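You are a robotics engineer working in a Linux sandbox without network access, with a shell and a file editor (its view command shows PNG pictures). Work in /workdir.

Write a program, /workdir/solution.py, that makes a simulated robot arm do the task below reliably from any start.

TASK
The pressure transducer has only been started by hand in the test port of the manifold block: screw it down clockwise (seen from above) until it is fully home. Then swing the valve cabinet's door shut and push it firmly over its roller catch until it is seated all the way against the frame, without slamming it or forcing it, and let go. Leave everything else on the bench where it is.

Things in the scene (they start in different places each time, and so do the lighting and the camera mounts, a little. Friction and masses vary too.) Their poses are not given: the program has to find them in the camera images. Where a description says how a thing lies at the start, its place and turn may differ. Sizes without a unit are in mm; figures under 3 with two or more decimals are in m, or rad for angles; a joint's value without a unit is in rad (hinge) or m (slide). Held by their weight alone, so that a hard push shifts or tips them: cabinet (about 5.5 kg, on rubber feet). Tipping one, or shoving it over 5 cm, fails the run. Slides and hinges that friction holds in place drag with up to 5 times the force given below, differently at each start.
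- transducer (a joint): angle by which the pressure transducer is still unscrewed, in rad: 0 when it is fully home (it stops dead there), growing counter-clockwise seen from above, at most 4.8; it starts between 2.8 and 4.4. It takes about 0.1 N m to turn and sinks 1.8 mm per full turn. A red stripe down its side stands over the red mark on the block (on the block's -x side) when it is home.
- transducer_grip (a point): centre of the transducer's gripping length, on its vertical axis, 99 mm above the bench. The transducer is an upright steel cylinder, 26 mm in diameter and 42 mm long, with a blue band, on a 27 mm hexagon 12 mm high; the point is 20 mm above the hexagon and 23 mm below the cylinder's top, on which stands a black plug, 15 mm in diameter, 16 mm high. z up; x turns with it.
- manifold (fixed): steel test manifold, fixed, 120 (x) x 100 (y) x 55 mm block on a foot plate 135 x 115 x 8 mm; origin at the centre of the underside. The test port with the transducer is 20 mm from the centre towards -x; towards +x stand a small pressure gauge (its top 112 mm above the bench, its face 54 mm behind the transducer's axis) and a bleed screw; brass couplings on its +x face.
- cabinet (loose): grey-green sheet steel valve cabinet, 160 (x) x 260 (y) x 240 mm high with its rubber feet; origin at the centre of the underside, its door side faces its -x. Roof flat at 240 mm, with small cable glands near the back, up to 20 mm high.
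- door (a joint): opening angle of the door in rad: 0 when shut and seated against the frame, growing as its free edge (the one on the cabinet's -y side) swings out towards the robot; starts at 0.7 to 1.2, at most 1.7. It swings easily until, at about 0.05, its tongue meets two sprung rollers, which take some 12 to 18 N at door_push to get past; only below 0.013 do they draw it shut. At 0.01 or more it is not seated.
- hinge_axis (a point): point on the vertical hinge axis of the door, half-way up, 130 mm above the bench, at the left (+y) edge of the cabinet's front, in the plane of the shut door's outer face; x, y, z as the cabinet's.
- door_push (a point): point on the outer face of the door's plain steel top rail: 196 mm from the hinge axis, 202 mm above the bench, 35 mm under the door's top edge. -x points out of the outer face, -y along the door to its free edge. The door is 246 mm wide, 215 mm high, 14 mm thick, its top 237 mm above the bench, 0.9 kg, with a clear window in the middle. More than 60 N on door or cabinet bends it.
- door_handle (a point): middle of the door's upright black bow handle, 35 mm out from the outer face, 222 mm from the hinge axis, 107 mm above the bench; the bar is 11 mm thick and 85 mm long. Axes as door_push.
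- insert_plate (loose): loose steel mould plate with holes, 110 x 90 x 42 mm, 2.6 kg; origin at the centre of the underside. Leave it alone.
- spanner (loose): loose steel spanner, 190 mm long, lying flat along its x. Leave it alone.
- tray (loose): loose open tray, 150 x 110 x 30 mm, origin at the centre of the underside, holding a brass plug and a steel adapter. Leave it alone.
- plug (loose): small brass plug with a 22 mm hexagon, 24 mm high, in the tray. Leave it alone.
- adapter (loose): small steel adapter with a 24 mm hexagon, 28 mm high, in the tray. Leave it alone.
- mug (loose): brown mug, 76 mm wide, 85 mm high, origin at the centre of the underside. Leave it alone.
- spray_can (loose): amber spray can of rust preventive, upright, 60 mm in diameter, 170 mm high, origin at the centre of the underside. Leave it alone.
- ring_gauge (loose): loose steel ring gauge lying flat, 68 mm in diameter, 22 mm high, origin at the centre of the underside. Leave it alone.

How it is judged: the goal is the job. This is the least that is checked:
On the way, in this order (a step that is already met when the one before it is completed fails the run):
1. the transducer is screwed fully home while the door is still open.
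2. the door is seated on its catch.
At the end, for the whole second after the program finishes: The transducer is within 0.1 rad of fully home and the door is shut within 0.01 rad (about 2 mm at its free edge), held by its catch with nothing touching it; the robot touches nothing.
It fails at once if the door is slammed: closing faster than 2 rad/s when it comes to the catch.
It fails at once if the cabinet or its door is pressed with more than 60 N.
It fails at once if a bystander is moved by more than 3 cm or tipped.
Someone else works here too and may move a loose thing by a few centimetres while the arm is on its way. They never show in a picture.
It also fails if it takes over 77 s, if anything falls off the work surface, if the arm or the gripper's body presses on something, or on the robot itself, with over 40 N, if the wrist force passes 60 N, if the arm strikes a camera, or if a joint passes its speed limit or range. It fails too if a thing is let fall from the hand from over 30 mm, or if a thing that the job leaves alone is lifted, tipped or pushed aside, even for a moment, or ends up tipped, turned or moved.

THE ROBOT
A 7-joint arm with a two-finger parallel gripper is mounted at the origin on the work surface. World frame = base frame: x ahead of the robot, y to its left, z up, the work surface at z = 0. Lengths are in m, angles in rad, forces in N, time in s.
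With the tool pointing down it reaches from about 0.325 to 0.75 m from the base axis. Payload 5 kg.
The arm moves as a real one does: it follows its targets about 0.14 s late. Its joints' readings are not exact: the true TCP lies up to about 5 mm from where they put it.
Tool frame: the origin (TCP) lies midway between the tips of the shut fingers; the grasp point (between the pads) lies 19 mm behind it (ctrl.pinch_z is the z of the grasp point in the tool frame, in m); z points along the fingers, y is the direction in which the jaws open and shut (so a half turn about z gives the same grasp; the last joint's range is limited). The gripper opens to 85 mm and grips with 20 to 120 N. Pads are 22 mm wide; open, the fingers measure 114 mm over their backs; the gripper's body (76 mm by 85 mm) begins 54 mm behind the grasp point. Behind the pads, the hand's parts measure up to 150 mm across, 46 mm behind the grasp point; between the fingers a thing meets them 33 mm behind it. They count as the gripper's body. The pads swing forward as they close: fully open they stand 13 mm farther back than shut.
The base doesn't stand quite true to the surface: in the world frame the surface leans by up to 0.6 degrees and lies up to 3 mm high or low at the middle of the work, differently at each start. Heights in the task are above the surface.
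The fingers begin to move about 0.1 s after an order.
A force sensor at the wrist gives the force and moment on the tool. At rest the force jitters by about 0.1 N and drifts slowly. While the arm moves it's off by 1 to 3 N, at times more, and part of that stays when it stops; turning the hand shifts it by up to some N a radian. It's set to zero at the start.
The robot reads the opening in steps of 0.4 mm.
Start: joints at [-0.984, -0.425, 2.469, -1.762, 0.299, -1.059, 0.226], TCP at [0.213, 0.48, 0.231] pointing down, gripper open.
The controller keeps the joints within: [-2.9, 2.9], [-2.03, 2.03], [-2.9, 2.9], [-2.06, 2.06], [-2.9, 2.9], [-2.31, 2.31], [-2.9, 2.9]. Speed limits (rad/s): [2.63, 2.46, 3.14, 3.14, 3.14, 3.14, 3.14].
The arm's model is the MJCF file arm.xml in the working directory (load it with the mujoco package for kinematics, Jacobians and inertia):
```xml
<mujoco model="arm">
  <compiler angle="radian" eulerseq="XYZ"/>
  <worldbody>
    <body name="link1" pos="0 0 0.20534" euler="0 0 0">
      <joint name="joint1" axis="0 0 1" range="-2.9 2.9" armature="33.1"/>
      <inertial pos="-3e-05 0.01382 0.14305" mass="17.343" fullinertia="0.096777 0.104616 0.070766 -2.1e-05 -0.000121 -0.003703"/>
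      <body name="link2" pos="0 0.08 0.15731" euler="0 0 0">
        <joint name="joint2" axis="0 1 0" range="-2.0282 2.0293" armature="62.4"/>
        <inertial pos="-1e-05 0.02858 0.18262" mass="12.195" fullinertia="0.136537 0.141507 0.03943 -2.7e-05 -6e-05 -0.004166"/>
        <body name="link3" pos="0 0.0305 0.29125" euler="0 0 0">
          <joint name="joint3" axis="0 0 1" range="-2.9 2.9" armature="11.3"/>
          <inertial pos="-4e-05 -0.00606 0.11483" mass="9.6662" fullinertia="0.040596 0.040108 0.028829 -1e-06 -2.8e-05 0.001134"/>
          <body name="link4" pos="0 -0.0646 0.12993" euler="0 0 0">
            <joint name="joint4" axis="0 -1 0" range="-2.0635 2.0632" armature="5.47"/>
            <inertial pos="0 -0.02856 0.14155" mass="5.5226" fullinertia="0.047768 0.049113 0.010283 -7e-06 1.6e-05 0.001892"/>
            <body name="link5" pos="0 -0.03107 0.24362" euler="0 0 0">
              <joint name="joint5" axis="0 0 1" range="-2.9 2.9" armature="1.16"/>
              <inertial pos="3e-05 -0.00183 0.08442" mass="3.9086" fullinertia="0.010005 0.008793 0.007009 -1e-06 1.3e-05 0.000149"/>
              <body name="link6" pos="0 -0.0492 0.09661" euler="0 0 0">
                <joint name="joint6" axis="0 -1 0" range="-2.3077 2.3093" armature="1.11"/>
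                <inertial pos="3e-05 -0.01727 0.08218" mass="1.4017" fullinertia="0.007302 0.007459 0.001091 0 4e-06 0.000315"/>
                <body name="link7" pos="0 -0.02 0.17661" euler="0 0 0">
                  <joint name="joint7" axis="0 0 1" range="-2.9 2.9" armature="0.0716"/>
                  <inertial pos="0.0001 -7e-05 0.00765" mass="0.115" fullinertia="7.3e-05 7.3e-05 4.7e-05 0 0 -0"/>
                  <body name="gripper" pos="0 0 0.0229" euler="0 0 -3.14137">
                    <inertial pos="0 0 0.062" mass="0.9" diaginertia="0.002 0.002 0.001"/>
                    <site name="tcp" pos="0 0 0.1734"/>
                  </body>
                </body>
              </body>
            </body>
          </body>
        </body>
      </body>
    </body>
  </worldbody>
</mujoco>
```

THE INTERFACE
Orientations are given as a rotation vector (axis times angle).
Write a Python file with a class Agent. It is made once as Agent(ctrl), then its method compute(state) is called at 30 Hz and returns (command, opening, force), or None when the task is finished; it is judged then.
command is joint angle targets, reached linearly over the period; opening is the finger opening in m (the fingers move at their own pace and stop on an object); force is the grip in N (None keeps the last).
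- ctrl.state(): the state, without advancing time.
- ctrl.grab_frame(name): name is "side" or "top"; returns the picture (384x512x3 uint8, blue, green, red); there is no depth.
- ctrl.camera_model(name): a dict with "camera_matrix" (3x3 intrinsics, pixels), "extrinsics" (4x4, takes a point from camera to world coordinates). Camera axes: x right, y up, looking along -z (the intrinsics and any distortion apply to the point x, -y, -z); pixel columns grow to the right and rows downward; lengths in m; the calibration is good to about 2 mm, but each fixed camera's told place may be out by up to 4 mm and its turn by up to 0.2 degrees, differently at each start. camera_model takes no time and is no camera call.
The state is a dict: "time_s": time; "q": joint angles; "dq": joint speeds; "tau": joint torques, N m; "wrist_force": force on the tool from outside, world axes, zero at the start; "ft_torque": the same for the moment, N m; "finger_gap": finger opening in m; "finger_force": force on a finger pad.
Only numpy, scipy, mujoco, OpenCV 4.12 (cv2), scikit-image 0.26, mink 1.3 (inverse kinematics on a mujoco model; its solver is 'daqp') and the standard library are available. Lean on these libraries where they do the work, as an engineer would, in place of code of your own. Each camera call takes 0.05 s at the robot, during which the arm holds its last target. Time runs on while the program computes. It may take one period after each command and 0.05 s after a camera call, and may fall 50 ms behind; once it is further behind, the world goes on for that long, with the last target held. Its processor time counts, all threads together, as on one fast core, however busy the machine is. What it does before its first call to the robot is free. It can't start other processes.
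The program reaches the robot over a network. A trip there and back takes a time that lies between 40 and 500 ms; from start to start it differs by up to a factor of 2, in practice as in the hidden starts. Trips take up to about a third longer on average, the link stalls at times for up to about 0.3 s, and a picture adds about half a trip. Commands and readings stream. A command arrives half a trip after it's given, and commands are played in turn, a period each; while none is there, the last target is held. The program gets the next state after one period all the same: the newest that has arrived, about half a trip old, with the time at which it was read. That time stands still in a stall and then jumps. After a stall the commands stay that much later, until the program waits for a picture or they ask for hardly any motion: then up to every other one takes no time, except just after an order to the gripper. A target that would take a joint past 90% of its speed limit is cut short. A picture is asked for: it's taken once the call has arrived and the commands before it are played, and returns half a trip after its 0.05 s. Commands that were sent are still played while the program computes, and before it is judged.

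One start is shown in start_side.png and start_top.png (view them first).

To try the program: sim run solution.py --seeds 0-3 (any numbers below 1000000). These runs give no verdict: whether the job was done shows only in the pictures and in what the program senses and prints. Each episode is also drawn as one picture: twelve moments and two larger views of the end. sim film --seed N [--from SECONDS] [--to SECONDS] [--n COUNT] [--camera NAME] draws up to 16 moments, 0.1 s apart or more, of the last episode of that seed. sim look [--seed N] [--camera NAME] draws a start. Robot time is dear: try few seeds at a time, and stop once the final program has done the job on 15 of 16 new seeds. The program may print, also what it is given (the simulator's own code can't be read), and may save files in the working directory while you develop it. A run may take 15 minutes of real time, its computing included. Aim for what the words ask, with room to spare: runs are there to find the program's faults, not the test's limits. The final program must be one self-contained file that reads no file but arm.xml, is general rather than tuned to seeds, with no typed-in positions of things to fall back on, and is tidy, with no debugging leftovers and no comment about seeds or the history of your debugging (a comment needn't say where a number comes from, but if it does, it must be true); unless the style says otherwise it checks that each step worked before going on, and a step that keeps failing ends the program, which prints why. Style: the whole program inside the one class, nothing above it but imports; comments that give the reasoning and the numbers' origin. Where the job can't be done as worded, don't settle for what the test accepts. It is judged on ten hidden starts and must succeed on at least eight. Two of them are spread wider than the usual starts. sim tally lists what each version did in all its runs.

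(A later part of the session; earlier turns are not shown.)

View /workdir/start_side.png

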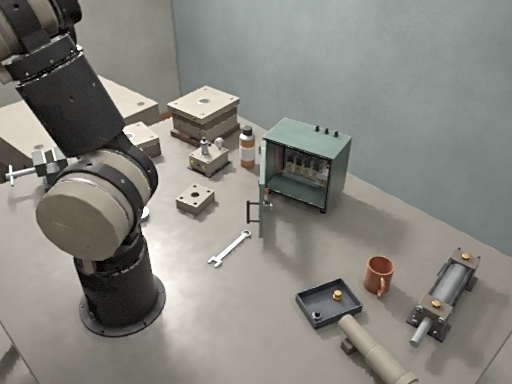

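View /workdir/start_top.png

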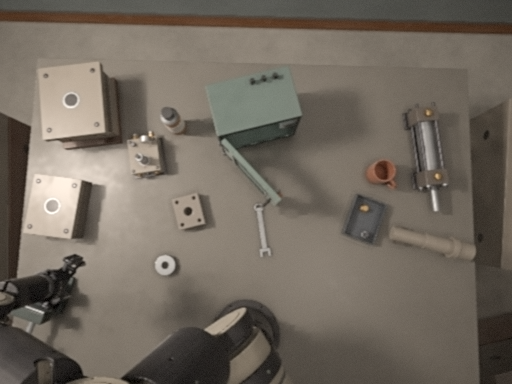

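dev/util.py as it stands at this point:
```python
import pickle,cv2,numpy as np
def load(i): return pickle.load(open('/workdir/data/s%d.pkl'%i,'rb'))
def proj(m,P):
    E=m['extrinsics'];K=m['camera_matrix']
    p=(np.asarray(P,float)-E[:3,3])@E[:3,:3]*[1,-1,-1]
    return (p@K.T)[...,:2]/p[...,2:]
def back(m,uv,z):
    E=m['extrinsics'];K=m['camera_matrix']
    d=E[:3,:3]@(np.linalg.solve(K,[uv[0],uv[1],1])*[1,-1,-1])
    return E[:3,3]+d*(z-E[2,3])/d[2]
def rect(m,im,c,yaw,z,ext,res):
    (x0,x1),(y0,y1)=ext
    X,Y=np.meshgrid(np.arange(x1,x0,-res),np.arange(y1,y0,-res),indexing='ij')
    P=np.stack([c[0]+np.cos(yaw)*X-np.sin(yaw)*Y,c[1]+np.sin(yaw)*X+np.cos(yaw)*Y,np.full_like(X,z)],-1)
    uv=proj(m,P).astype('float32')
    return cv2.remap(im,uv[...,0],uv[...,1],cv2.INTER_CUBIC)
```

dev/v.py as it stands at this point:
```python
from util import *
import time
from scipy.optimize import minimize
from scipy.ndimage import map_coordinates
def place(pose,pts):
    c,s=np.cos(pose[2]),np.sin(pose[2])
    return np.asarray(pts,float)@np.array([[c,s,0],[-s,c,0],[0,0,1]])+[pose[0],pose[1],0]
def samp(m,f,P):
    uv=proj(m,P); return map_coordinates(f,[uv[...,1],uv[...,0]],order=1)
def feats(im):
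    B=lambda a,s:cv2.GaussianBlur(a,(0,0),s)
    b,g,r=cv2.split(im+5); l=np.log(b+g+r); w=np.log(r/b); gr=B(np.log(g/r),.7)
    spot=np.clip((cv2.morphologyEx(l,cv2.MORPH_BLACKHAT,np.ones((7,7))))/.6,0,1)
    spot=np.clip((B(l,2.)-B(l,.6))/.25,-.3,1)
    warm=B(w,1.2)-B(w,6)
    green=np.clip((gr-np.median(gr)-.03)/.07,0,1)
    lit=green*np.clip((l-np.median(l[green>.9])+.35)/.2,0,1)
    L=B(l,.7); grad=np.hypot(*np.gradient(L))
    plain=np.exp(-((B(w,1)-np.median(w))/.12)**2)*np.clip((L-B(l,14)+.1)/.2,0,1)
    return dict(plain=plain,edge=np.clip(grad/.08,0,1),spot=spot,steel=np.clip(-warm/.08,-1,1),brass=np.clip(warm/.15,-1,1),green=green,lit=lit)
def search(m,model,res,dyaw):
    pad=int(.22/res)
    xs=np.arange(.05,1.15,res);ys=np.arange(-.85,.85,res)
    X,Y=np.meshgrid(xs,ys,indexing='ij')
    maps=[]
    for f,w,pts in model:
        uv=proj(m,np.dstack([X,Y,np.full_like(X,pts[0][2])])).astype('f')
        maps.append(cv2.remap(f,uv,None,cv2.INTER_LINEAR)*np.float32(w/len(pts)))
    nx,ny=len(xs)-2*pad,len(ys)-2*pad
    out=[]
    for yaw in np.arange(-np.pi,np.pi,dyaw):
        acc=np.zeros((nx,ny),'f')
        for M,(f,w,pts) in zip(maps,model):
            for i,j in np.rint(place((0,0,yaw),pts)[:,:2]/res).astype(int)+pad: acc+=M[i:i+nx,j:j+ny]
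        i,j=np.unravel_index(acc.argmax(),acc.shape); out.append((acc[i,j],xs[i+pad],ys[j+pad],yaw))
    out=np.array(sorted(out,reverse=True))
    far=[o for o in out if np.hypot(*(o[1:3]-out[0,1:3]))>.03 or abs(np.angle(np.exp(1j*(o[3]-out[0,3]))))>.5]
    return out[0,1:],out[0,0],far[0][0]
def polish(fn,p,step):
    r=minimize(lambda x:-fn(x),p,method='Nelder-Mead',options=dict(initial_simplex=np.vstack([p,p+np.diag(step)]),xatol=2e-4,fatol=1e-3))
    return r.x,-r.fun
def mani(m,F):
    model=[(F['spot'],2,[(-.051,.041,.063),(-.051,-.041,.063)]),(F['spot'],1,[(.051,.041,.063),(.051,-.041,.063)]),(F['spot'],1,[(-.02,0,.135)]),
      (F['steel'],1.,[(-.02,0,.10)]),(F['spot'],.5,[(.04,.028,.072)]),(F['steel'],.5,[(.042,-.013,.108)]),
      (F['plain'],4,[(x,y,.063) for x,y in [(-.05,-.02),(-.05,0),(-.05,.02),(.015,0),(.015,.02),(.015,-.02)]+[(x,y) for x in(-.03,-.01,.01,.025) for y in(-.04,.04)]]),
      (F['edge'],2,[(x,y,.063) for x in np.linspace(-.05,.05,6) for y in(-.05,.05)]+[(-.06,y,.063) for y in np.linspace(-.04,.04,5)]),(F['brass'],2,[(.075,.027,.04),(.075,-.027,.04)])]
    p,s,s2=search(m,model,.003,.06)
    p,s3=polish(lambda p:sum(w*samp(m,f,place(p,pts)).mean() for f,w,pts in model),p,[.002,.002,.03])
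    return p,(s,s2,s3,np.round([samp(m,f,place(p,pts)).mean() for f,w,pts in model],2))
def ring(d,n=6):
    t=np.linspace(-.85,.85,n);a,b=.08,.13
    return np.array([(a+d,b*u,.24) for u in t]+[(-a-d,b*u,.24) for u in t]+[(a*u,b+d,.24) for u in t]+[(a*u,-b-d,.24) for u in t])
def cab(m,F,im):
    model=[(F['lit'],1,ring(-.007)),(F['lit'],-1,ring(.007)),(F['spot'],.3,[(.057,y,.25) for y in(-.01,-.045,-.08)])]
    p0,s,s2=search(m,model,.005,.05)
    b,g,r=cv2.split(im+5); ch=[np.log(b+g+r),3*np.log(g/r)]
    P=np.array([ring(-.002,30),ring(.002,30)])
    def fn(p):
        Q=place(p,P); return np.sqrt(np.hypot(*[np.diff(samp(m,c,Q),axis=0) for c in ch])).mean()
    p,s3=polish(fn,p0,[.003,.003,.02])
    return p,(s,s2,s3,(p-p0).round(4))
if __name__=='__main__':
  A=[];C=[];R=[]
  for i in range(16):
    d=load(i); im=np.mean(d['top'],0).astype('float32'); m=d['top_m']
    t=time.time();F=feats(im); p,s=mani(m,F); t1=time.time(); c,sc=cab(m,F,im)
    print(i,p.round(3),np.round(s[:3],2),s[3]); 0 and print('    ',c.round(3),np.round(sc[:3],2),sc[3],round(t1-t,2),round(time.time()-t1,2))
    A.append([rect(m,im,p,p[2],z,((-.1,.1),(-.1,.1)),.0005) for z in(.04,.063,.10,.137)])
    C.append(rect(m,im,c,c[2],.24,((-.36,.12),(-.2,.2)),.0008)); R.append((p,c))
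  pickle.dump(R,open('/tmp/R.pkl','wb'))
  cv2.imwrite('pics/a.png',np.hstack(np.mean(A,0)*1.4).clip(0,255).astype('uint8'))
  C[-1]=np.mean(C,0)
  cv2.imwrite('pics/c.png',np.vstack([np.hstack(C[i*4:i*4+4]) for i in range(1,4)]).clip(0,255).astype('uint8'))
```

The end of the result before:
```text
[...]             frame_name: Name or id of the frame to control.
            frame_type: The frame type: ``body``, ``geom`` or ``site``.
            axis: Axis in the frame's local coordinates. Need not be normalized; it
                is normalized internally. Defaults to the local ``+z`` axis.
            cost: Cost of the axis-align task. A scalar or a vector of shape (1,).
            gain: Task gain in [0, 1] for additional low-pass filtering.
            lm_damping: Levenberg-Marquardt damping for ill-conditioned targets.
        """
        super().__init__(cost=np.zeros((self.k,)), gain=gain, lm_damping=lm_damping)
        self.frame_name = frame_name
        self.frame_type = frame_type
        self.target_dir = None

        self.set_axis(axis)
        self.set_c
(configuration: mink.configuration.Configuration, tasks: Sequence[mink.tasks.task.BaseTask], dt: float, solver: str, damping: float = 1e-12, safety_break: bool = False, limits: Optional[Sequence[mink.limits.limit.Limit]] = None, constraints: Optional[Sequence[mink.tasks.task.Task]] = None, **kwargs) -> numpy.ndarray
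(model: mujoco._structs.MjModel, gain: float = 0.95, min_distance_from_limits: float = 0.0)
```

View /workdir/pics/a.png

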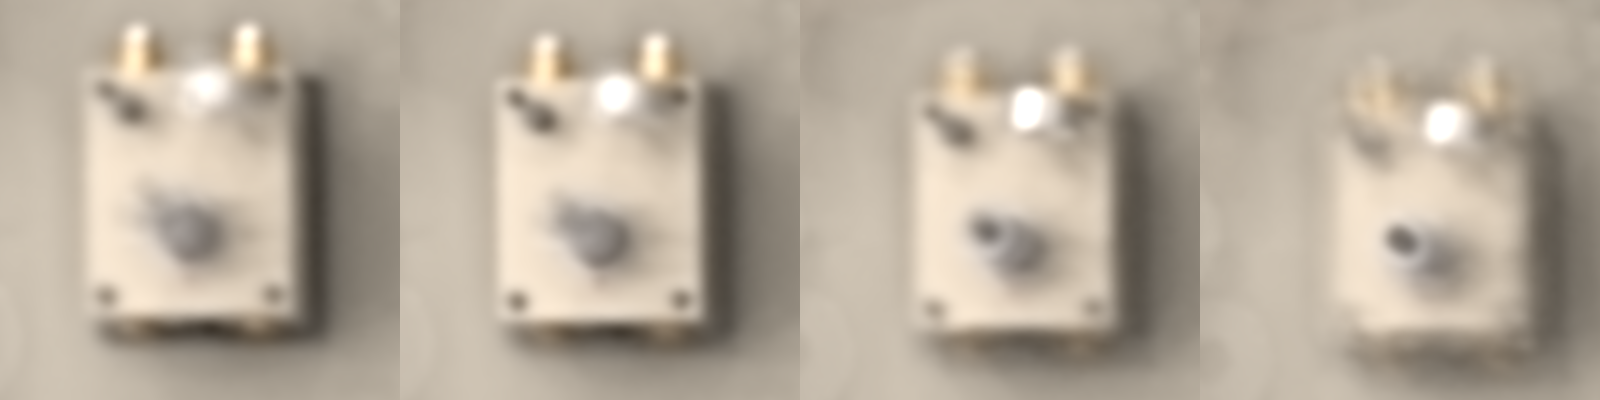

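```bash
cd /workdir; cat > solution.py <<'E'
import cv2
import mink
import mujoco
import numpy as np
from scipy.ndimage import map_coordinates
from scipy.optimize import minimize


class Agent:
    """Screws the transducer home, then pushes the cabinet's door onto its catch."""

    class Failure(Exception):
        """A step that did not work; the message says why."""

    DT = 1 / 30
    DOWN = np.array([0.0, 0.0, -1.0])
    TRAVEL_Z = 0.29
    ROLL_MAX = 2.8

    DIAMETER = 0.026
    GRIP_Z = 0.111
    PITCH = 0.0018 / (2 * np.pi)

    HINGE = (-0.097, 0.125, 0.0)
    PUSH_RADIUS = 0.196
    PUSH_Z = 0.198
    TILT = 0.3

    def __init__(self, ctrl):
        self.ctrl = ctrl
        self.model = mujoco.MjModel.from_xml_path("arm.xml")
        self.model.jnt_range[3] = (-2.03, -0.25)
        self.arm = mink.Configuration(self.model)
        self.sensed = mink.Configuration(self.model)
        self.reach = mink.FrameTask("tcp", "site", 1.0, 0.0)
        self.aim = mink.AxisAlignTask("tcp", "site", cost=0.05)
        self.frozen = [mink.DofFreezingTask(self.model, [2, 6])]
        self.limits = [mink.ConfigurationLimit(self.model)]
        self.camera = ctrl.camera_model("top")
        self.state = ctrl.state()
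        self.q = np.array(self.state["q"])
        self.pos, rotation = self.tool(self.q)
        self.axis = rotation[:, 2]
        self.start = self.pos.copy()
        self.opening, self.grip = 0.085, 20.0
        self.stale = 0
        self.job = self.run()

    def compute(self, state):
        self.stale = self.stale + 1 if state["time_s"] == self.state["time_s"] else 0
        self.state = state
        try:
            next(self.job)
        except StopIteration:
            return None
        return self.q.copy(), self.opening, self.grip

    def report(self, text):
        print(f"{self.state['time_s']:5.1f} s: {text}")

    def run(self):
        try:
            yield from self.screw_transducer()
            yield from self.shut_door()
            self.report("done")
        except self.Failure as why:
            self.report(f"giving up: {why}")

    # ---- vision

    def look(self, frames=2):
        image = np.mean([self.ctrl.grab_frame("top") for _ in range(frames)], axis=0)
        return self.features(image.astype(np.float32))

    @staticmethod
    def features(image):
        def blur(a, sigma):
            return cv2.GaussianBlur(a, (0, 0), sigma)

        b, g, r = cv2.split(image + 5)
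        light, warm, hue = np.log(b + g + r), np.log(r / b), np.log(g / r)
        fine = blur(light, 0.7)
        warmer = blur(warm, 1.2) - blur(warm, 6)
        green = np.clip((blur(hue, 0.7) - np.median(hue) - 0.03) / 0.07, 0, 1)
        roof_light = np.median(light[green >= 0.9 * green.max()])
        return {
            "light": light,
            "hue": hue,
            "green": green,
            "roof": green * np.clip((light - roof_light + 0.35) / 0.2, 0, 1),
            "spot": np.clip((blur(light, 2) - blur(light, 0.6)) / 0.25, -0.3, 1),
            "edge": np.clip(np.hypot(*np.gradient(fine)) / 0.08, 0, 1),
            "steel": np.clip(-warmer / 0.08, -1, 1),
            "brass": np.clip(warmer / 0.15, -1, 1),
            "plain": np.exp(-((blur(warm, 1) - np.median(warm)) / 0.12) ** 2)
            * np.clip((fine - blur(light, 14) + 0.1) / 0.2, 0, 1),
        }

    @staticmethod
    def place(pose, points):
        c, s = np.cos(pose[2]), np.sin(pose[2])
        return np.asarray(points) @ np.array([[c, s, 0], [-s, c, 0], [0, 0, 1]]) + (pose[0], pose[1], 0)

    def project(self, points):
        frame = np.asarray(self.camera["extrinsics"])
        rays = (points - frame[:3, 3]) @ frame[:3, :3] * (1, -1, -1)
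        return (rays @ np.transpose(self.camera["camera_matrix"]))[..., :2] / rays[..., 2:]

    def sample(self, feature, points):
        pixels = self.project(points)
        return map_coordinates(feature, [pixels[..., 1], pixels[..., 0]], order=1)

    def search(self, template, cell):
        margin = int(0.18 / cell)
        xs, ys = np.arange(0.0, 1.15, cell), np.arange(-0.85, 0.85, cell)
        x, y = np.meshgrid(xs, ys, indexing="ij")
        layers = []
        for feature, weight, points in template:
            pixels = self.project(np.dstack([x, y, np.full_like(x, points[0][2])]))
            layer = cv2.remap(feature, pixels.astype(np.float32), None, cv2.INTER_LINEAR)
            layers.append(layer * np.float32(weight / len(points)))
        rows, cols = len(xs) - 2 * margin, len(ys) - 2 * margin
        found = []
        for yaw in np.arange(-np.pi, np.pi, 0.05):
            score = np.zeros((rows, cols), np.float32)
            for layer, (_, _, points) in zip(layers, template):
                for i, j in np.rint(self.place((0, 0, yaw), points)[:, :2] / cell).astype(int) + margin:
                    score += layer[i:i + rows, j:j + cols]
            i, j = np.unravel_index(score.argmax(), score.shape)
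            found.append((score[i, j], xs[i + margin], ys[j + margin], yaw))
        return np.array(sorted(found, reverse=True))[:, 1:]

    def match(self, template, pose):
        total = sum(w * self.sample(f, self.place(pose, points)).mean() for f, w, points in template)
        return total / sum(w for _, w, _ in template if w > 0)

    @staticmethod
    def polish(score, pose):
        simplex = np.vstack([pose, pose + np.diag([0.003, 0.003, 0.03])])
        best = minimize(lambda p: -score(p), pose, method="Nelder-Mead",
                        options={"initial_simplex": simplex, "xatol": 3e-4, "fatol": 1e-3})
        return best.x

    def find_manifold(self, maps):
        top = 0.063
        face = [(x, y, top) for x in (-0.05, 0.015) for y in (-0.02, 0, 0.02)]
        face += [(x, y, top) for x in (-0.03, -0.01, 0.01, 0.025) for y in (-0.04, 0.04)]
        rim = [(x, y, top) for x in np.linspace(-0.05, 0.05, 6) for y in (-0.05, 0.05)]
        rim += [(-0.06, y, top) for y in np.linspace(-0.04, 0.04, 5)]
        template = [
            (maps["plain"], 4.0, face),
            (maps["edge"], 2.0, rim),
            (maps["spot"], 2.0, [(x, y, top) for x in (-0.051, 0.051) for y in (-0.041, 0.041)]),
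            (maps["spot"], 1.0, [(-0.02, 0, 0.135)]),  # black plug
            (maps["steel"], 1.5, [(-0.02, 0, 0.1)]),  # transducer
            (maps["spot"], 0.5, [(0.04, 0.028, 0.072)]),  # bleed screw
            (maps["steel"], 1.0, [(0.042, -0.013, 0.108)]),  # gauge
            (maps["brass"], 2.0, [(0.072, y, 0.04) for y in (-0.027, 0.027)]),  # couplings
        ]

        def score(pose):
            return self.match(template, pose)

        pose = max((self.polish(score, p) for p in self.search(template, 0.003)[:4]), key=score)
        return pose, score(pose)

    @staticmethod
    def roof_outline(out, count):
        along = np.linspace(-0.85, 0.85, count)
        return ([(side * (0.08 + out), 0.13 * u, 0.24) for side in (-1, 1) for u in along]
                + [(0.08 * u, side * (0.13 + out), 0.24) for side in (-1, 1) for u in along])

    def find_cabinet(self, maps):
        template = [
            (maps["roof"], 1.0, self.roof_outline(-0.007, 6)),
            (maps["roof"], -1.0, self.roof_outline(0.007, 6)),
            (maps["spot"], 0.3, [(0.057, y, 0.25) for y in (-0.01, -0.045, -0.08)]),
        ]
        pairs = np.array([self.roof_outline(-0.002, 30), self.roof_outline(0.002, 30)])

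        def contrast(pose):
            points = self.place(pose, pairs)
            light, hue = (np.diff(self.sample(maps[k], points), axis=0) for k in ("light", "hue"))
            return np.sqrt(np.hypot(light, 3 * hue)).mean()

        pose = self.polish(contrast, self.search(template, 0.005)[0])
        return pose, self.match(template, pose)

    def on_door(self, cabinet, angle, points):
        hinge = self.place(cabinet, self.HINGE)
        return self.place((hinge[0], hinge[1], cabinet[2] - angle), points)

    def find_door(self, maps, cabinet):
        radii = np.linspace(0.1, 0.24, 15)
        top = [(x, -r, 0.237) for r in radii for x in (0.003, 0.007, 0.011)]
        bottom = [(0.003, -r, 0.03) for r in radii]
        beyond = [(0.02, -r, 0.237) for r in radii]
        angles = np.arange(-0.02, 1.7, 0.004)

        def share(name, points):
            return self.sample(maps[name], np.array([self.on_door(cabinet, a, points) for a in angles])).mean(axis=1)

        seen = share("roof", top)
        best = np.argmax(seen + 0.3 * share("green", bottom) - 0.5 * share("roof", beyond))
        return angles[best], seen[best]

    # ---- motion

    def tool(self, q):
        self.sensed.update(np.asarray(q))
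        pose = self.sensed.get_transform_frame_to_world("tcp", "site")
        return pose.translation().copy(), pose.rotation().as_matrix()

    def solve(self, pos, axis, iterations):
        self.arm.update(self.q)
        self.reach.set_target(mink.SE3.from_translation(np.asarray(pos)))
        self.aim.set_target(axis)
        for _ in range(iterations):
            step = mink.solve_ik(self.arm, [self.reach, self.aim], 1.0, "daqp", damping=1e-5,
                                 limits=self.limits, constraints=self.frozen)
            self.arm.integrate_inplace(step * 0.2 / max(0.2, np.abs(step).max()), 1.0)
        return self.arm.q.copy()

    def command(self, pos, axis):
        self.q = self.solve(pos, axis, 3)
        self.pos, self.axis = np.array(pos), np.array(axis)

    def roll_for(self, pos, axis, jaws, near):
        q = self.solve(pos, axis, 40)
        rotation = self.tool(q)[1]
        roll = q[6] + np.arctan2(-jaws @ rotation[:, 0], jaws @ rotation[:, 1])
        return near + (roll - near + np.pi / 2) % np.pi - np.pi / 2

    def force(self):
        return np.asarray(self.state["wrist_force"])

    def wait(self, seconds):
        for _ in range(round(seconds / self.DT)):
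            yield

    def settle(self):
        yield from self.wait(0.2)
        for _ in range(45):
            if np.abs(self.state["q"] - self.q).max() < 0.005 and np.abs(self.state["dq"]).max() < 0.02:
                break
            yield

    def tare(self):
        readings = []
        for _ in range(5):
            yield
            readings.append(np.r_[self.force(), self.state["ft_torque"]])
        return np.mean(readings, axis=0)

    def move(self, pos, axis=None, roll=None, speed=0.3, guard=None):
        def polar(p):
            return np.array([np.hypot(p[0], p[1]), np.arctan2(p[1], p[0]), p[2]])

        axis = self.axis if axis is None else axis
        roll = self.q[6] if roll is None else roll
        first = np.r_[polar(self.pos), self.axis, self.q[6]]
        last = np.r_[polar(pos), axis, roll]
        distance = np.linalg.norm(pos - self.pos)
        seconds = max(distance / speed, 2 * np.sqrt(distance), abs(roll - self.q[6]) / 1.5, 0.3)
        zero = self.force()
        for u in np.linspace(0, 1, int(seconds / self.DT) + 2)[1:]:
            radius, bearing, z, *now, self.q[6] = first + (last - first) * (1 - np.cos(np.pi * u)) / 2
            self.command((radius * np.cos(bearing), radius * np.sin(bearing), z), now)
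            yield
            if guard and np.linalg.norm(self.force() - zero) > guard:
                raise self.Failure("the hand met something on its way")

    def rise(self):
        yield from self.move(np.r_[self.pos[:2], self.TRAVEL_Z], speed=0.2)

    def set_jaws(self, opening):
        self.opening = opening
        for _ in range(45):
            yield
            if abs(self.state["finger_gap"] - opening) < 0.002:
                return
        raise self.Failure("the fingers do not follow")

    # ---- transducer

    def screw_transducer(self):
        manifold, score = self.find_manifold(self.look(3))
        self.report(f"manifold {manifold.round(4)} {score:.2f}")
        grasp = self.place(manifold, (-0.02, 0, self.GRIP_Z + self.ctrl.pinch_z))
        across = self.place((0, 0, manifold[2]), (0, 1, 0))
        roll = self.roll_for(grasp, self.DOWN, across, near=np.pi - self.ROLL_MAX)
        yield from self.rise()
        yield from self.move(np.r_[grasp[:2], self.TRAVEL_Z], self.DOWN, roll)
        yield from self.move(grasp + (0, 0, 0.07), speed=0.15, guard=15)
        yield from self.move(grasp, speed=0.05, guard=15)
        yield from self.set_jaws(0.056)
        yield from self.centre(0.052)
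        yield from self.move(self.pos, roll=roll - np.pi / 2)
        yield from self.centre(0.038)
        yield from self.move(self.pos, roll=-self.ROLL_MAX)
        yield from self.centre(0.032)
        yield from self.turn()
        yield from self.set_jaws(0.05)
        yield from self.rise()

    def centre(self, after):
        yield from self.settle()
        zero = yield from self.tare()
        pos, rotation = self.tool(self.state["q"])
        jaws = rotation[:, 1]
        while True:
            self.opening = max(self.opening - 0.015 * self.DT * (self.stale < 2), 0.015)
            yield
            push, gap = (self.force() - zero[:3]) @ jaws, self.state["finger_gap"]
            if abs(push) > 2.0 or gap < self.DIAMETER + 0.0005:
                break
        offset = np.sign(push) * max(gap - self.DIAMETER, 0) / 2
        self.report(f"touch gap {gap:.4f} push {push:.1f} offset {offset:.4f} ff {self.state['finger_force']:.1f}")
        self.opening = after
        yield from self.move(self.pos + offset * jaws)
        yield from self.set_jaws(after)

    def turn(self):
        yield from self.settle()
        zero = yield from self.tare()
        self.opening, self.grip = 0.0, 80.0
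        yield from self.wait(0.8)
        first, pos = self.q[6], self.pos.copy()
        drag = []
        while self.q[6] < self.ROLL_MAX - 0.5:
            turned = self.state["q"][6] - first
            torque = self.state["ft_torque"][2] - zero[5]
            if 0.3 < turned < 2.4:
                drag.append(torque)
            if turned > 2.4 and torque > np.median(drag) + 0.3:
                break
            self.q[6] += self.DT * np.interp(self.q[6] - first, [0, 0.2, 2.2, 2.7], [0.2, 0.9, 0.9, 0.3])
            self.command(pos + self.DOWN * self.PITCH * (self.q[6] - first), self.DOWN)
            yield
        self.report(f"turned {turned:.2f} torque {torque:.2f} drag {np.median(drag):.2f}")
        yield from self.wait(0.6)

    # ---- door

    def push_pose(self, cabinet, angle, gap=0.0):
        ahead = self.place((0, 0, cabinet[2] - angle), (1, 0, 0))
        point = self.on_door(cabinet, angle, (-gap - 0.011 * np.cos(self.TILT), -self.PUSH_RADIUS, self.PUSH_Z))
        return point, self.DOWN * np.cos(self.TILT) + ahead * np.sin(self.TILT), ahead

    def shut_door(self):
        self.opening, self.grip = 0.0, 40.0
        yield from self.move(np.r_[self.start[:2], self.TRAVEL_Z], roll=0.0)
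        yield from self.settle()
        maps = self.look()
        cabinet, score = self.find_cabinet(maps)
        angle, seen = self.find_door(maps, cabinet)
        self.report(f"cabinet {cabinet.round(4)} {score:.2f} door {angle:.3f} {seen:.2f}")
        pos, axis, ahead = self.push_pose(cabinet, angle / 2)
        middle = self.roll_for(pos, axis, np.cross(self.DOWN, ahead), near=0.0)
        pos, axis, ahead = self.push_pose(cabinet, angle, 0.035)
        roll = self.roll_for(pos, axis, np.cross(self.DOWN, ahead), near=middle)
        yield from self.move(np.r_[pos[:2], self.TRAVEL_Z], axis, roll)
        yield from self.settle()
        maps = self.look()
        again, score = self.find_cabinet(maps)
        self.report(f"cabinet {again.round(4)} {score:.2f} {self.find_door(maps, again)}")
        yield from self.move(pos, speed=0.08, guard=12)
        yield from self.move(self.push_pose(cabinet, angle)[0], speed=0.04)
        for u in np.linspace(0, 1, int(angle / 0.25 / self.DT)):
            pos, axis, ahead = self.push_pose(cabinet, angle + (0.14 - angle) * (1 - np.cos(np.pi * u)) / 2)
            self.command(pos, axis)
            rotation = self.tool(self.q)[1]
            self.q[6] += np.arctan2(ahead @ rotation[:, 1], ahead @ rotation[:, 0]) * 0 + np.arctan((ahead @ rotation[:, 1]) / (ahead @ rotation[:, 0]))
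            yield
        yield from self.settle()
        zero = yield from self.tare()
        pos, axis, ahead = self.push_pose(cabinet, 0.0)
        self.log_ahead = (pos, ahead)
        way = (pos - self.pos) / np.linalg.norm(pos - self.pos)
        met = None
        while (self.pos - pos) @ ahead < 0.015:
            push = -(self.force() - zero[:3]) @ ahead
            depth = (self.tool(self.state["q"])[0] - pos) @ ahead
            if met is None and push > 4:
                met = depth
            if push > 24 or met is not None and depth > met + 0.013:
                break
            self.command(self.pos + way * self.DT * (0.008 if met is None else 0.003), self.axis)
            yield
        self.report(f"met {met} depth {depth} push {push}")
        yield from self.wait(0.3)
        yield from self.move(self.pos - 0.008 * ahead, speed=0.005)
        yield from self.move(self.pos - 0.03 * ahead, speed=0.05)
        yield from self.rise()
        yield from self.move(np.r_[self.start[:2], self.TRAVEL_Z], self.DOWN)
        yield from self.settle()
        maps = self.look()
        again, score = self.find_cabinet(maps)
        self.report(f"cabinet {again.round(4)} {score:.2f} {self.find_door(maps, again)}")
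E
cat > dev/tail.py <<'E'

import pickle as _pk, time as _t
_Base = Agent
class Agent(_Base):
    def __init__(s, ctrl):
        s.L=[]; s.IM=[]; s.name='logs/l%d.pkl'%(_t.time()*1000%1e9); print(s.name)
        super().__init__(ctrl)
    def features(s, image):
        s.IM.append((s.state['time_s'],image.astype('uint8')))
        return _Base.features(image)
    def compute(s, state):
        r=super().compute(state)
        g=s.job; names=[]
        while g is not None and hasattr(g,'gi_code'): names.append(g.gi_code.co_name); g=g.gi_yieldfrom
        s.L.append(dict(state,cq=s.q.copy(),cp=s.pos.copy(),ax=s.axis.copy(),op=s.opening,ph='/'.join(names[1:])))
        if r is None: _pk.dump(dict(L=s.L,IM=s.IM,cam=s.camera),open(s.name,'wb'))
        return r
E
cat > dev/go.sh <<'E'
#!/bin/bash
cd /workdir; mkdir -p logs; cat solution.py dev/tail.py > dev/logged.py
sim run dev/logged.py --seeds $1 > /tmp/o.txt; grep -v -e 'logs/l' -e printed: /tmp/o.txt
python - <<'P'
import re,os
for s,f in re.findall(r'seed (\d+):.*?(logs/l\d+\.pkl)',open('/tmp/o.txt').read(),re.S):
    if os.path.exists(f): os.rename(f,'logs/s%s.pkl'%s)
P
E
chmod +x dev/go.sh
cat > dev/off.py <<'E'
import sys; sys.path.insert(0,'/workdir')
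from util import *
from solution import Agent
import time
class C:
    pinch_z=-.0187
    def __init__(s,d): s.d=d; s.i=0
    def state(s): return s.d['state']
    def camera_model(s,n): return s.d[n+'_m']
    def grab_frame(s,n): s.i+=1; return s.d[n][s.i%3]
if __name__=='__main__':
  for i in range(16):
    a=Agent(C(load(i))); t=time.time(); F=a.look(3); m,s=a.find_manifold(F); c,sc=a.find_cabinet(F); th,se=a.find_door(F,c)
    print(i,m.round(3),round(s,2),c.round(3),round(sc,2),round(th,3),round(se,2),round(time.time()-t,2))
    out=[]
    for p,ax in [(np.r_[m[:2],.29],a.DOWN),(np.r_[m[:2],.09],a.DOWN)]+[a.push_pose(c,x,.03)[:2] for x in (th,th/2,0)]:
        q=a.solve(p,ax,40); P,R=a.tool(q); out.append((np.linalg.norm(P-p).round(4),np.linalg.norm(R[:,2]-ax).round(3),q[[0,1,3,4,5]].round(1)))
    print('    ',*[f'{e} {r} {q}' for e,r,q in out])
E
python dev/off.py
```

```text
0 [0.6   0.292 0.074] 0.87 [ 0.729 -0.092 -0.252] 0.78 1.096 0.91 0.38
     0.0 0.0 [-2.  -0.8 -1.   0.5 -1.5] 0.0 0.0 [-2.  -1.  -1.3  0.7 -1.1] 0.0003 0.05 [-1.7 -0.4 -2.   0.  -1. ] 0.001 0.166 [-2.  -0.4 -2.   0.  -0.9] 0.0 0.0 [-2.3 -0.4 -2.   0.2 -0.6]
1 [ 0.618  0.294 -0.462] 0.83 [ 0.674 -0.167  0.122] 0.85 0.836 0.92 0.39
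     0.0 0.0 [-2.1 -0.9 -0.9  0.5 -1.5] 0.0 0.0 [-2.  -1.1 -1.2  0.7 -1.1] 0.0074 0.355 [-2.3 -0.3 -2.   0.1 -1. ] 0.0009 0.148 [-2.5 -0.3 -2.   0.3 -0.7] 0.0002 0.032 [-1.5  1.5 -2.  -1.2 -2.1]
2 [0.636 0.339 0.097] 0.87 [ 0.67  -0.288 -0.398] 0.81 1.0 0.97 0.38
     0.0 0.0 [-2.1 -1.  -0.6  0.6 -1.6] 0.0 0.0 [-2.  -1.2 -1.   0.7 -1.2] 0.0012 0.198 [-2.1 -0.4 -2.   0.1 -1. ] 0.0011 0.194 [-2.4 -0.3 -2.   0.1 -0.8] 0.0 0.0 [-2.6 -0.4 -2.   0.3 -0.6]
3 [0.513 0.189 0.49 ] 0.84 [ 0.63  -0.23   0.065] 0.73 0.744 0.96 0.36
     0.0 0.0 [-1.8 -0.4 -1.6  0.3 -1.2] 0.0 0.0 [-1.9 -0.8 -1.8  0.7 -0.8] 0.0127 0.351 [-2.7 -0.2 -2.   0.3 -0.9] 0.0009 0.146 [-2.7 -0.3 -2.   0.4 -0.7] 0.0 0.0 [-2.8 -0.5 -1.9  0.6 -0.7]
4 [0.421 0.252 0.016] 0.84 [ 0.7   -0.18  -0.307] 0.79 0.996 0.92 0.37
     0.0 0.0 [-1.5 -0.2 -1.8  0.1 -1.2] 0.0 0.0 [-1.6 -0.7 -2.   0.7 -0.7] 0.0011 0.171 [-1.9 -0.4 -2.   0.1 -1. ] 0.0012 0.203 [-2.2 -0.3 -2.   0.1 -0.9] 0.0 0.003 [-2.4 -0.4 -2.   0.2 -0.5]
5 [ 0.551  0.076 -0.289] 0.89 [ 0.72  -0.141  0.202] 0.78 0.72 0.95 0.37
     0.0 0.0 [-2.1 -0.4 -1.5  0.3 -1.3] 0.0 0.0 [-2.1 -0.8 -1.7  0.7 -0.8] 0.0012 0.207 [-2.4 -0.3 -2.   0.2 -0.8] 0.0 0.003 [-2.5 -0.3 -2.   0.3 -0.6] 0.0 0.0 [-1.3  1.6 -1.9 -1.4 -2.1]
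6 [0.54  0.213 0.107] 0.81 [ 0.718 -0.18   0.171] 0.71 1.196 0.94 0.37
     0.0 0.0 [-1.9 -0.5 -1.4  0.3 -1.3] 0.0 0.0 [-1.9 -0.9 -1.6  0.7 -0.9] 0.002 0.321 [-2.2 -0.4 -2.   0.1 -1. ] 0.0007 0.121 [-2.5 -0.3 -2.   0.2 -0.7] 0.0 0.0 [-2.8 -0.6 -1.6  0.7 -0.8]
7 [ 0.531  0.403 -0.075] 0.85 [ 0.704 -0.217 -0.549] 0.8 0.84 0.97 0.37
     0.0 0.0 [-1.8 -0.8 -1.   0.5 -1.5] 0.0 0.0 [-1.8 -1.  -1.3  0.7 -1.1] 0.0003 0.052 [-2.  -0.4 -2.   0.  -0.9] 0.0007 0.117 [-2.2 -0.4 -2.   0.  -0.8] 0.0001 0.011 [-2.4 -0.4 -2.   0.1 -0.6]
8 [ 0.479  0.159 -0.205] 0.9 [ 0.696 -0.029  0.495] 0.82 1.14 0.96 0.36
     0.0 0.0 [-1.7 -0.2 -1.8  0.2 -1.2] 0.0 0.0 [-1.8 -0.7 -1.9  0.7 -0.7] 0.0123 0.41 [-2.2 -0.2 -2.   0.3 -1. ] 0.0008 0.138 [-2.4 -0.3 -2.   0.3 -0.7] 0.0 0.0 [-2.6 -0.6 -1.6  0.7 -0.8]
9 [ 0.522  0.27  -0.196] 0.87 [ 0.734 -0.105  0.125] 0.79 1.04 0.93 0.37
     0.0 0.0 [-1.8 -0.6 -1.4  0.3 -1.3] 0.0 0.0 [-1.8 -0.9 -1.6  0.7 -0.9] 0.0017 0.279 [-2.1 -0.4 -2.   0.1 -1. ] 0.0008 0.136 [-2.3 -0.3 -2.   0.2 -0.7] 0.0 0.0 [-1.2  1.6 -2.  -1.4 -2.2]
10 [0.555 0.259 0.237] 0.86 [ 0.72  -0.146 -0.07 ] 0.8 0.948 0.96 0.38
     0.0 0.0 [-1.9 -0.6 -1.3  0.4 -1.4] 0.0 0.0 [-1.9 -0.9 -1.5  0.7 -0.9] 0.0016 0.255 [-2.1 -0.4 -2.   0.1 -1. ] 0.001 0.165 [-2.3 -0.3 -2.   0.1 -0.8] 0.0002 0.04 [-1.3  1.6 -2.  -1.3 -2.2]
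11 [0.426 0.102 0.602] 0.82 [ 0.699 -0.057 -0.226] 0.85 0.756 0.94 0.39
     0.0 0.002 [-1.5  0.2 -2.  -0.1 -1.3] 0.0006 0.095 [-1.9 -0.7 -2.   0.7 -0.8] 0.0014 0.224 [-1.8 -0.4 -2.   0.1 -1. ] 0.0013 0.218 [-2.  -0.3 -2.   0.1 -0.9] 0.0005 0.078 [-2.2 -0.3 -2.   0.2 -0.6]
12 [0.491 0.426 0.476] 0.82 [ 0.693 -0.127  0.157] 0.93 0.868 0.9 0.4
     0.0 0.0 [-1.7 -0.8 -1.1  0.4 -1.4] 0.0 0.0 [-1.7 -1.  -1.3  0.7 -1. ] 0.0022 0.348 [-2.3 -0.3 -2.   0.2 -1. ] 0.0009 0.147 [-2.5 -0.3 -2.   0.3 -0.7] 0.0001 0.021 [-1.4  1.6 -2.  -1.3 -2.1]
13 [0.402 0.201 0.329] 0.79 [ 0.702 -0.088  0.05 ] 0.85 0.724 0.94 0.38
     0.0 0.0 [-1.4  0.1 -2.  -0.1 -1.2] 0.0004 0.066 [-1.7 -0.7 -2.   0.7 -0.7] 0.0019 0.308 [-2.1 -0.3 -2.   0.2 -1. ] 0.001 0.166 [-2.3 -0.3 -2.   0.2 -0.7] 0.0 0.0 [-2.4 -0.4 -1.9  0.4 -0.6]
14 [0.509 0.259 0.118] 0.85 [ 0.704 -0.146  0.148] 0.85 1.016 0.97 0.39
     0.0 0.0 [-1.8 -0.5 -1.5  0.3 -1.3] 0.0 0.0 [-1.8 -0.9 -1.7  0.7 -0.9] 0.0022 0.347 [-2.2 -0.3 -2.   0.2 -1. ] 0.0009 0.15 [-2.5 -0.3 -2.   0.3 -0.7] 0.0 0.0 [-1.4  1.6 -2.  -1.3 -2.1]
15 [0.368 0.288 0.628] 0.79 [ 0.73   0.018 -0.028] 0.85 0.972 0.91 0.4
     0.0 0.0 [-1.3 -0.  -1.9  0.  -1.2] 0.0001 0.019 [-1.5 -0.7 -2.   0.7 -0.7] 0.001 0.164 [-1.7 -0.4 -2.   0.1 -1. ] 0.0011 0.184 [-1.9 -0.3 -2.   0.1 -0.8] 0.0 0.0 [-2.2 -0.4 -2.   0.2 -0.6]
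```

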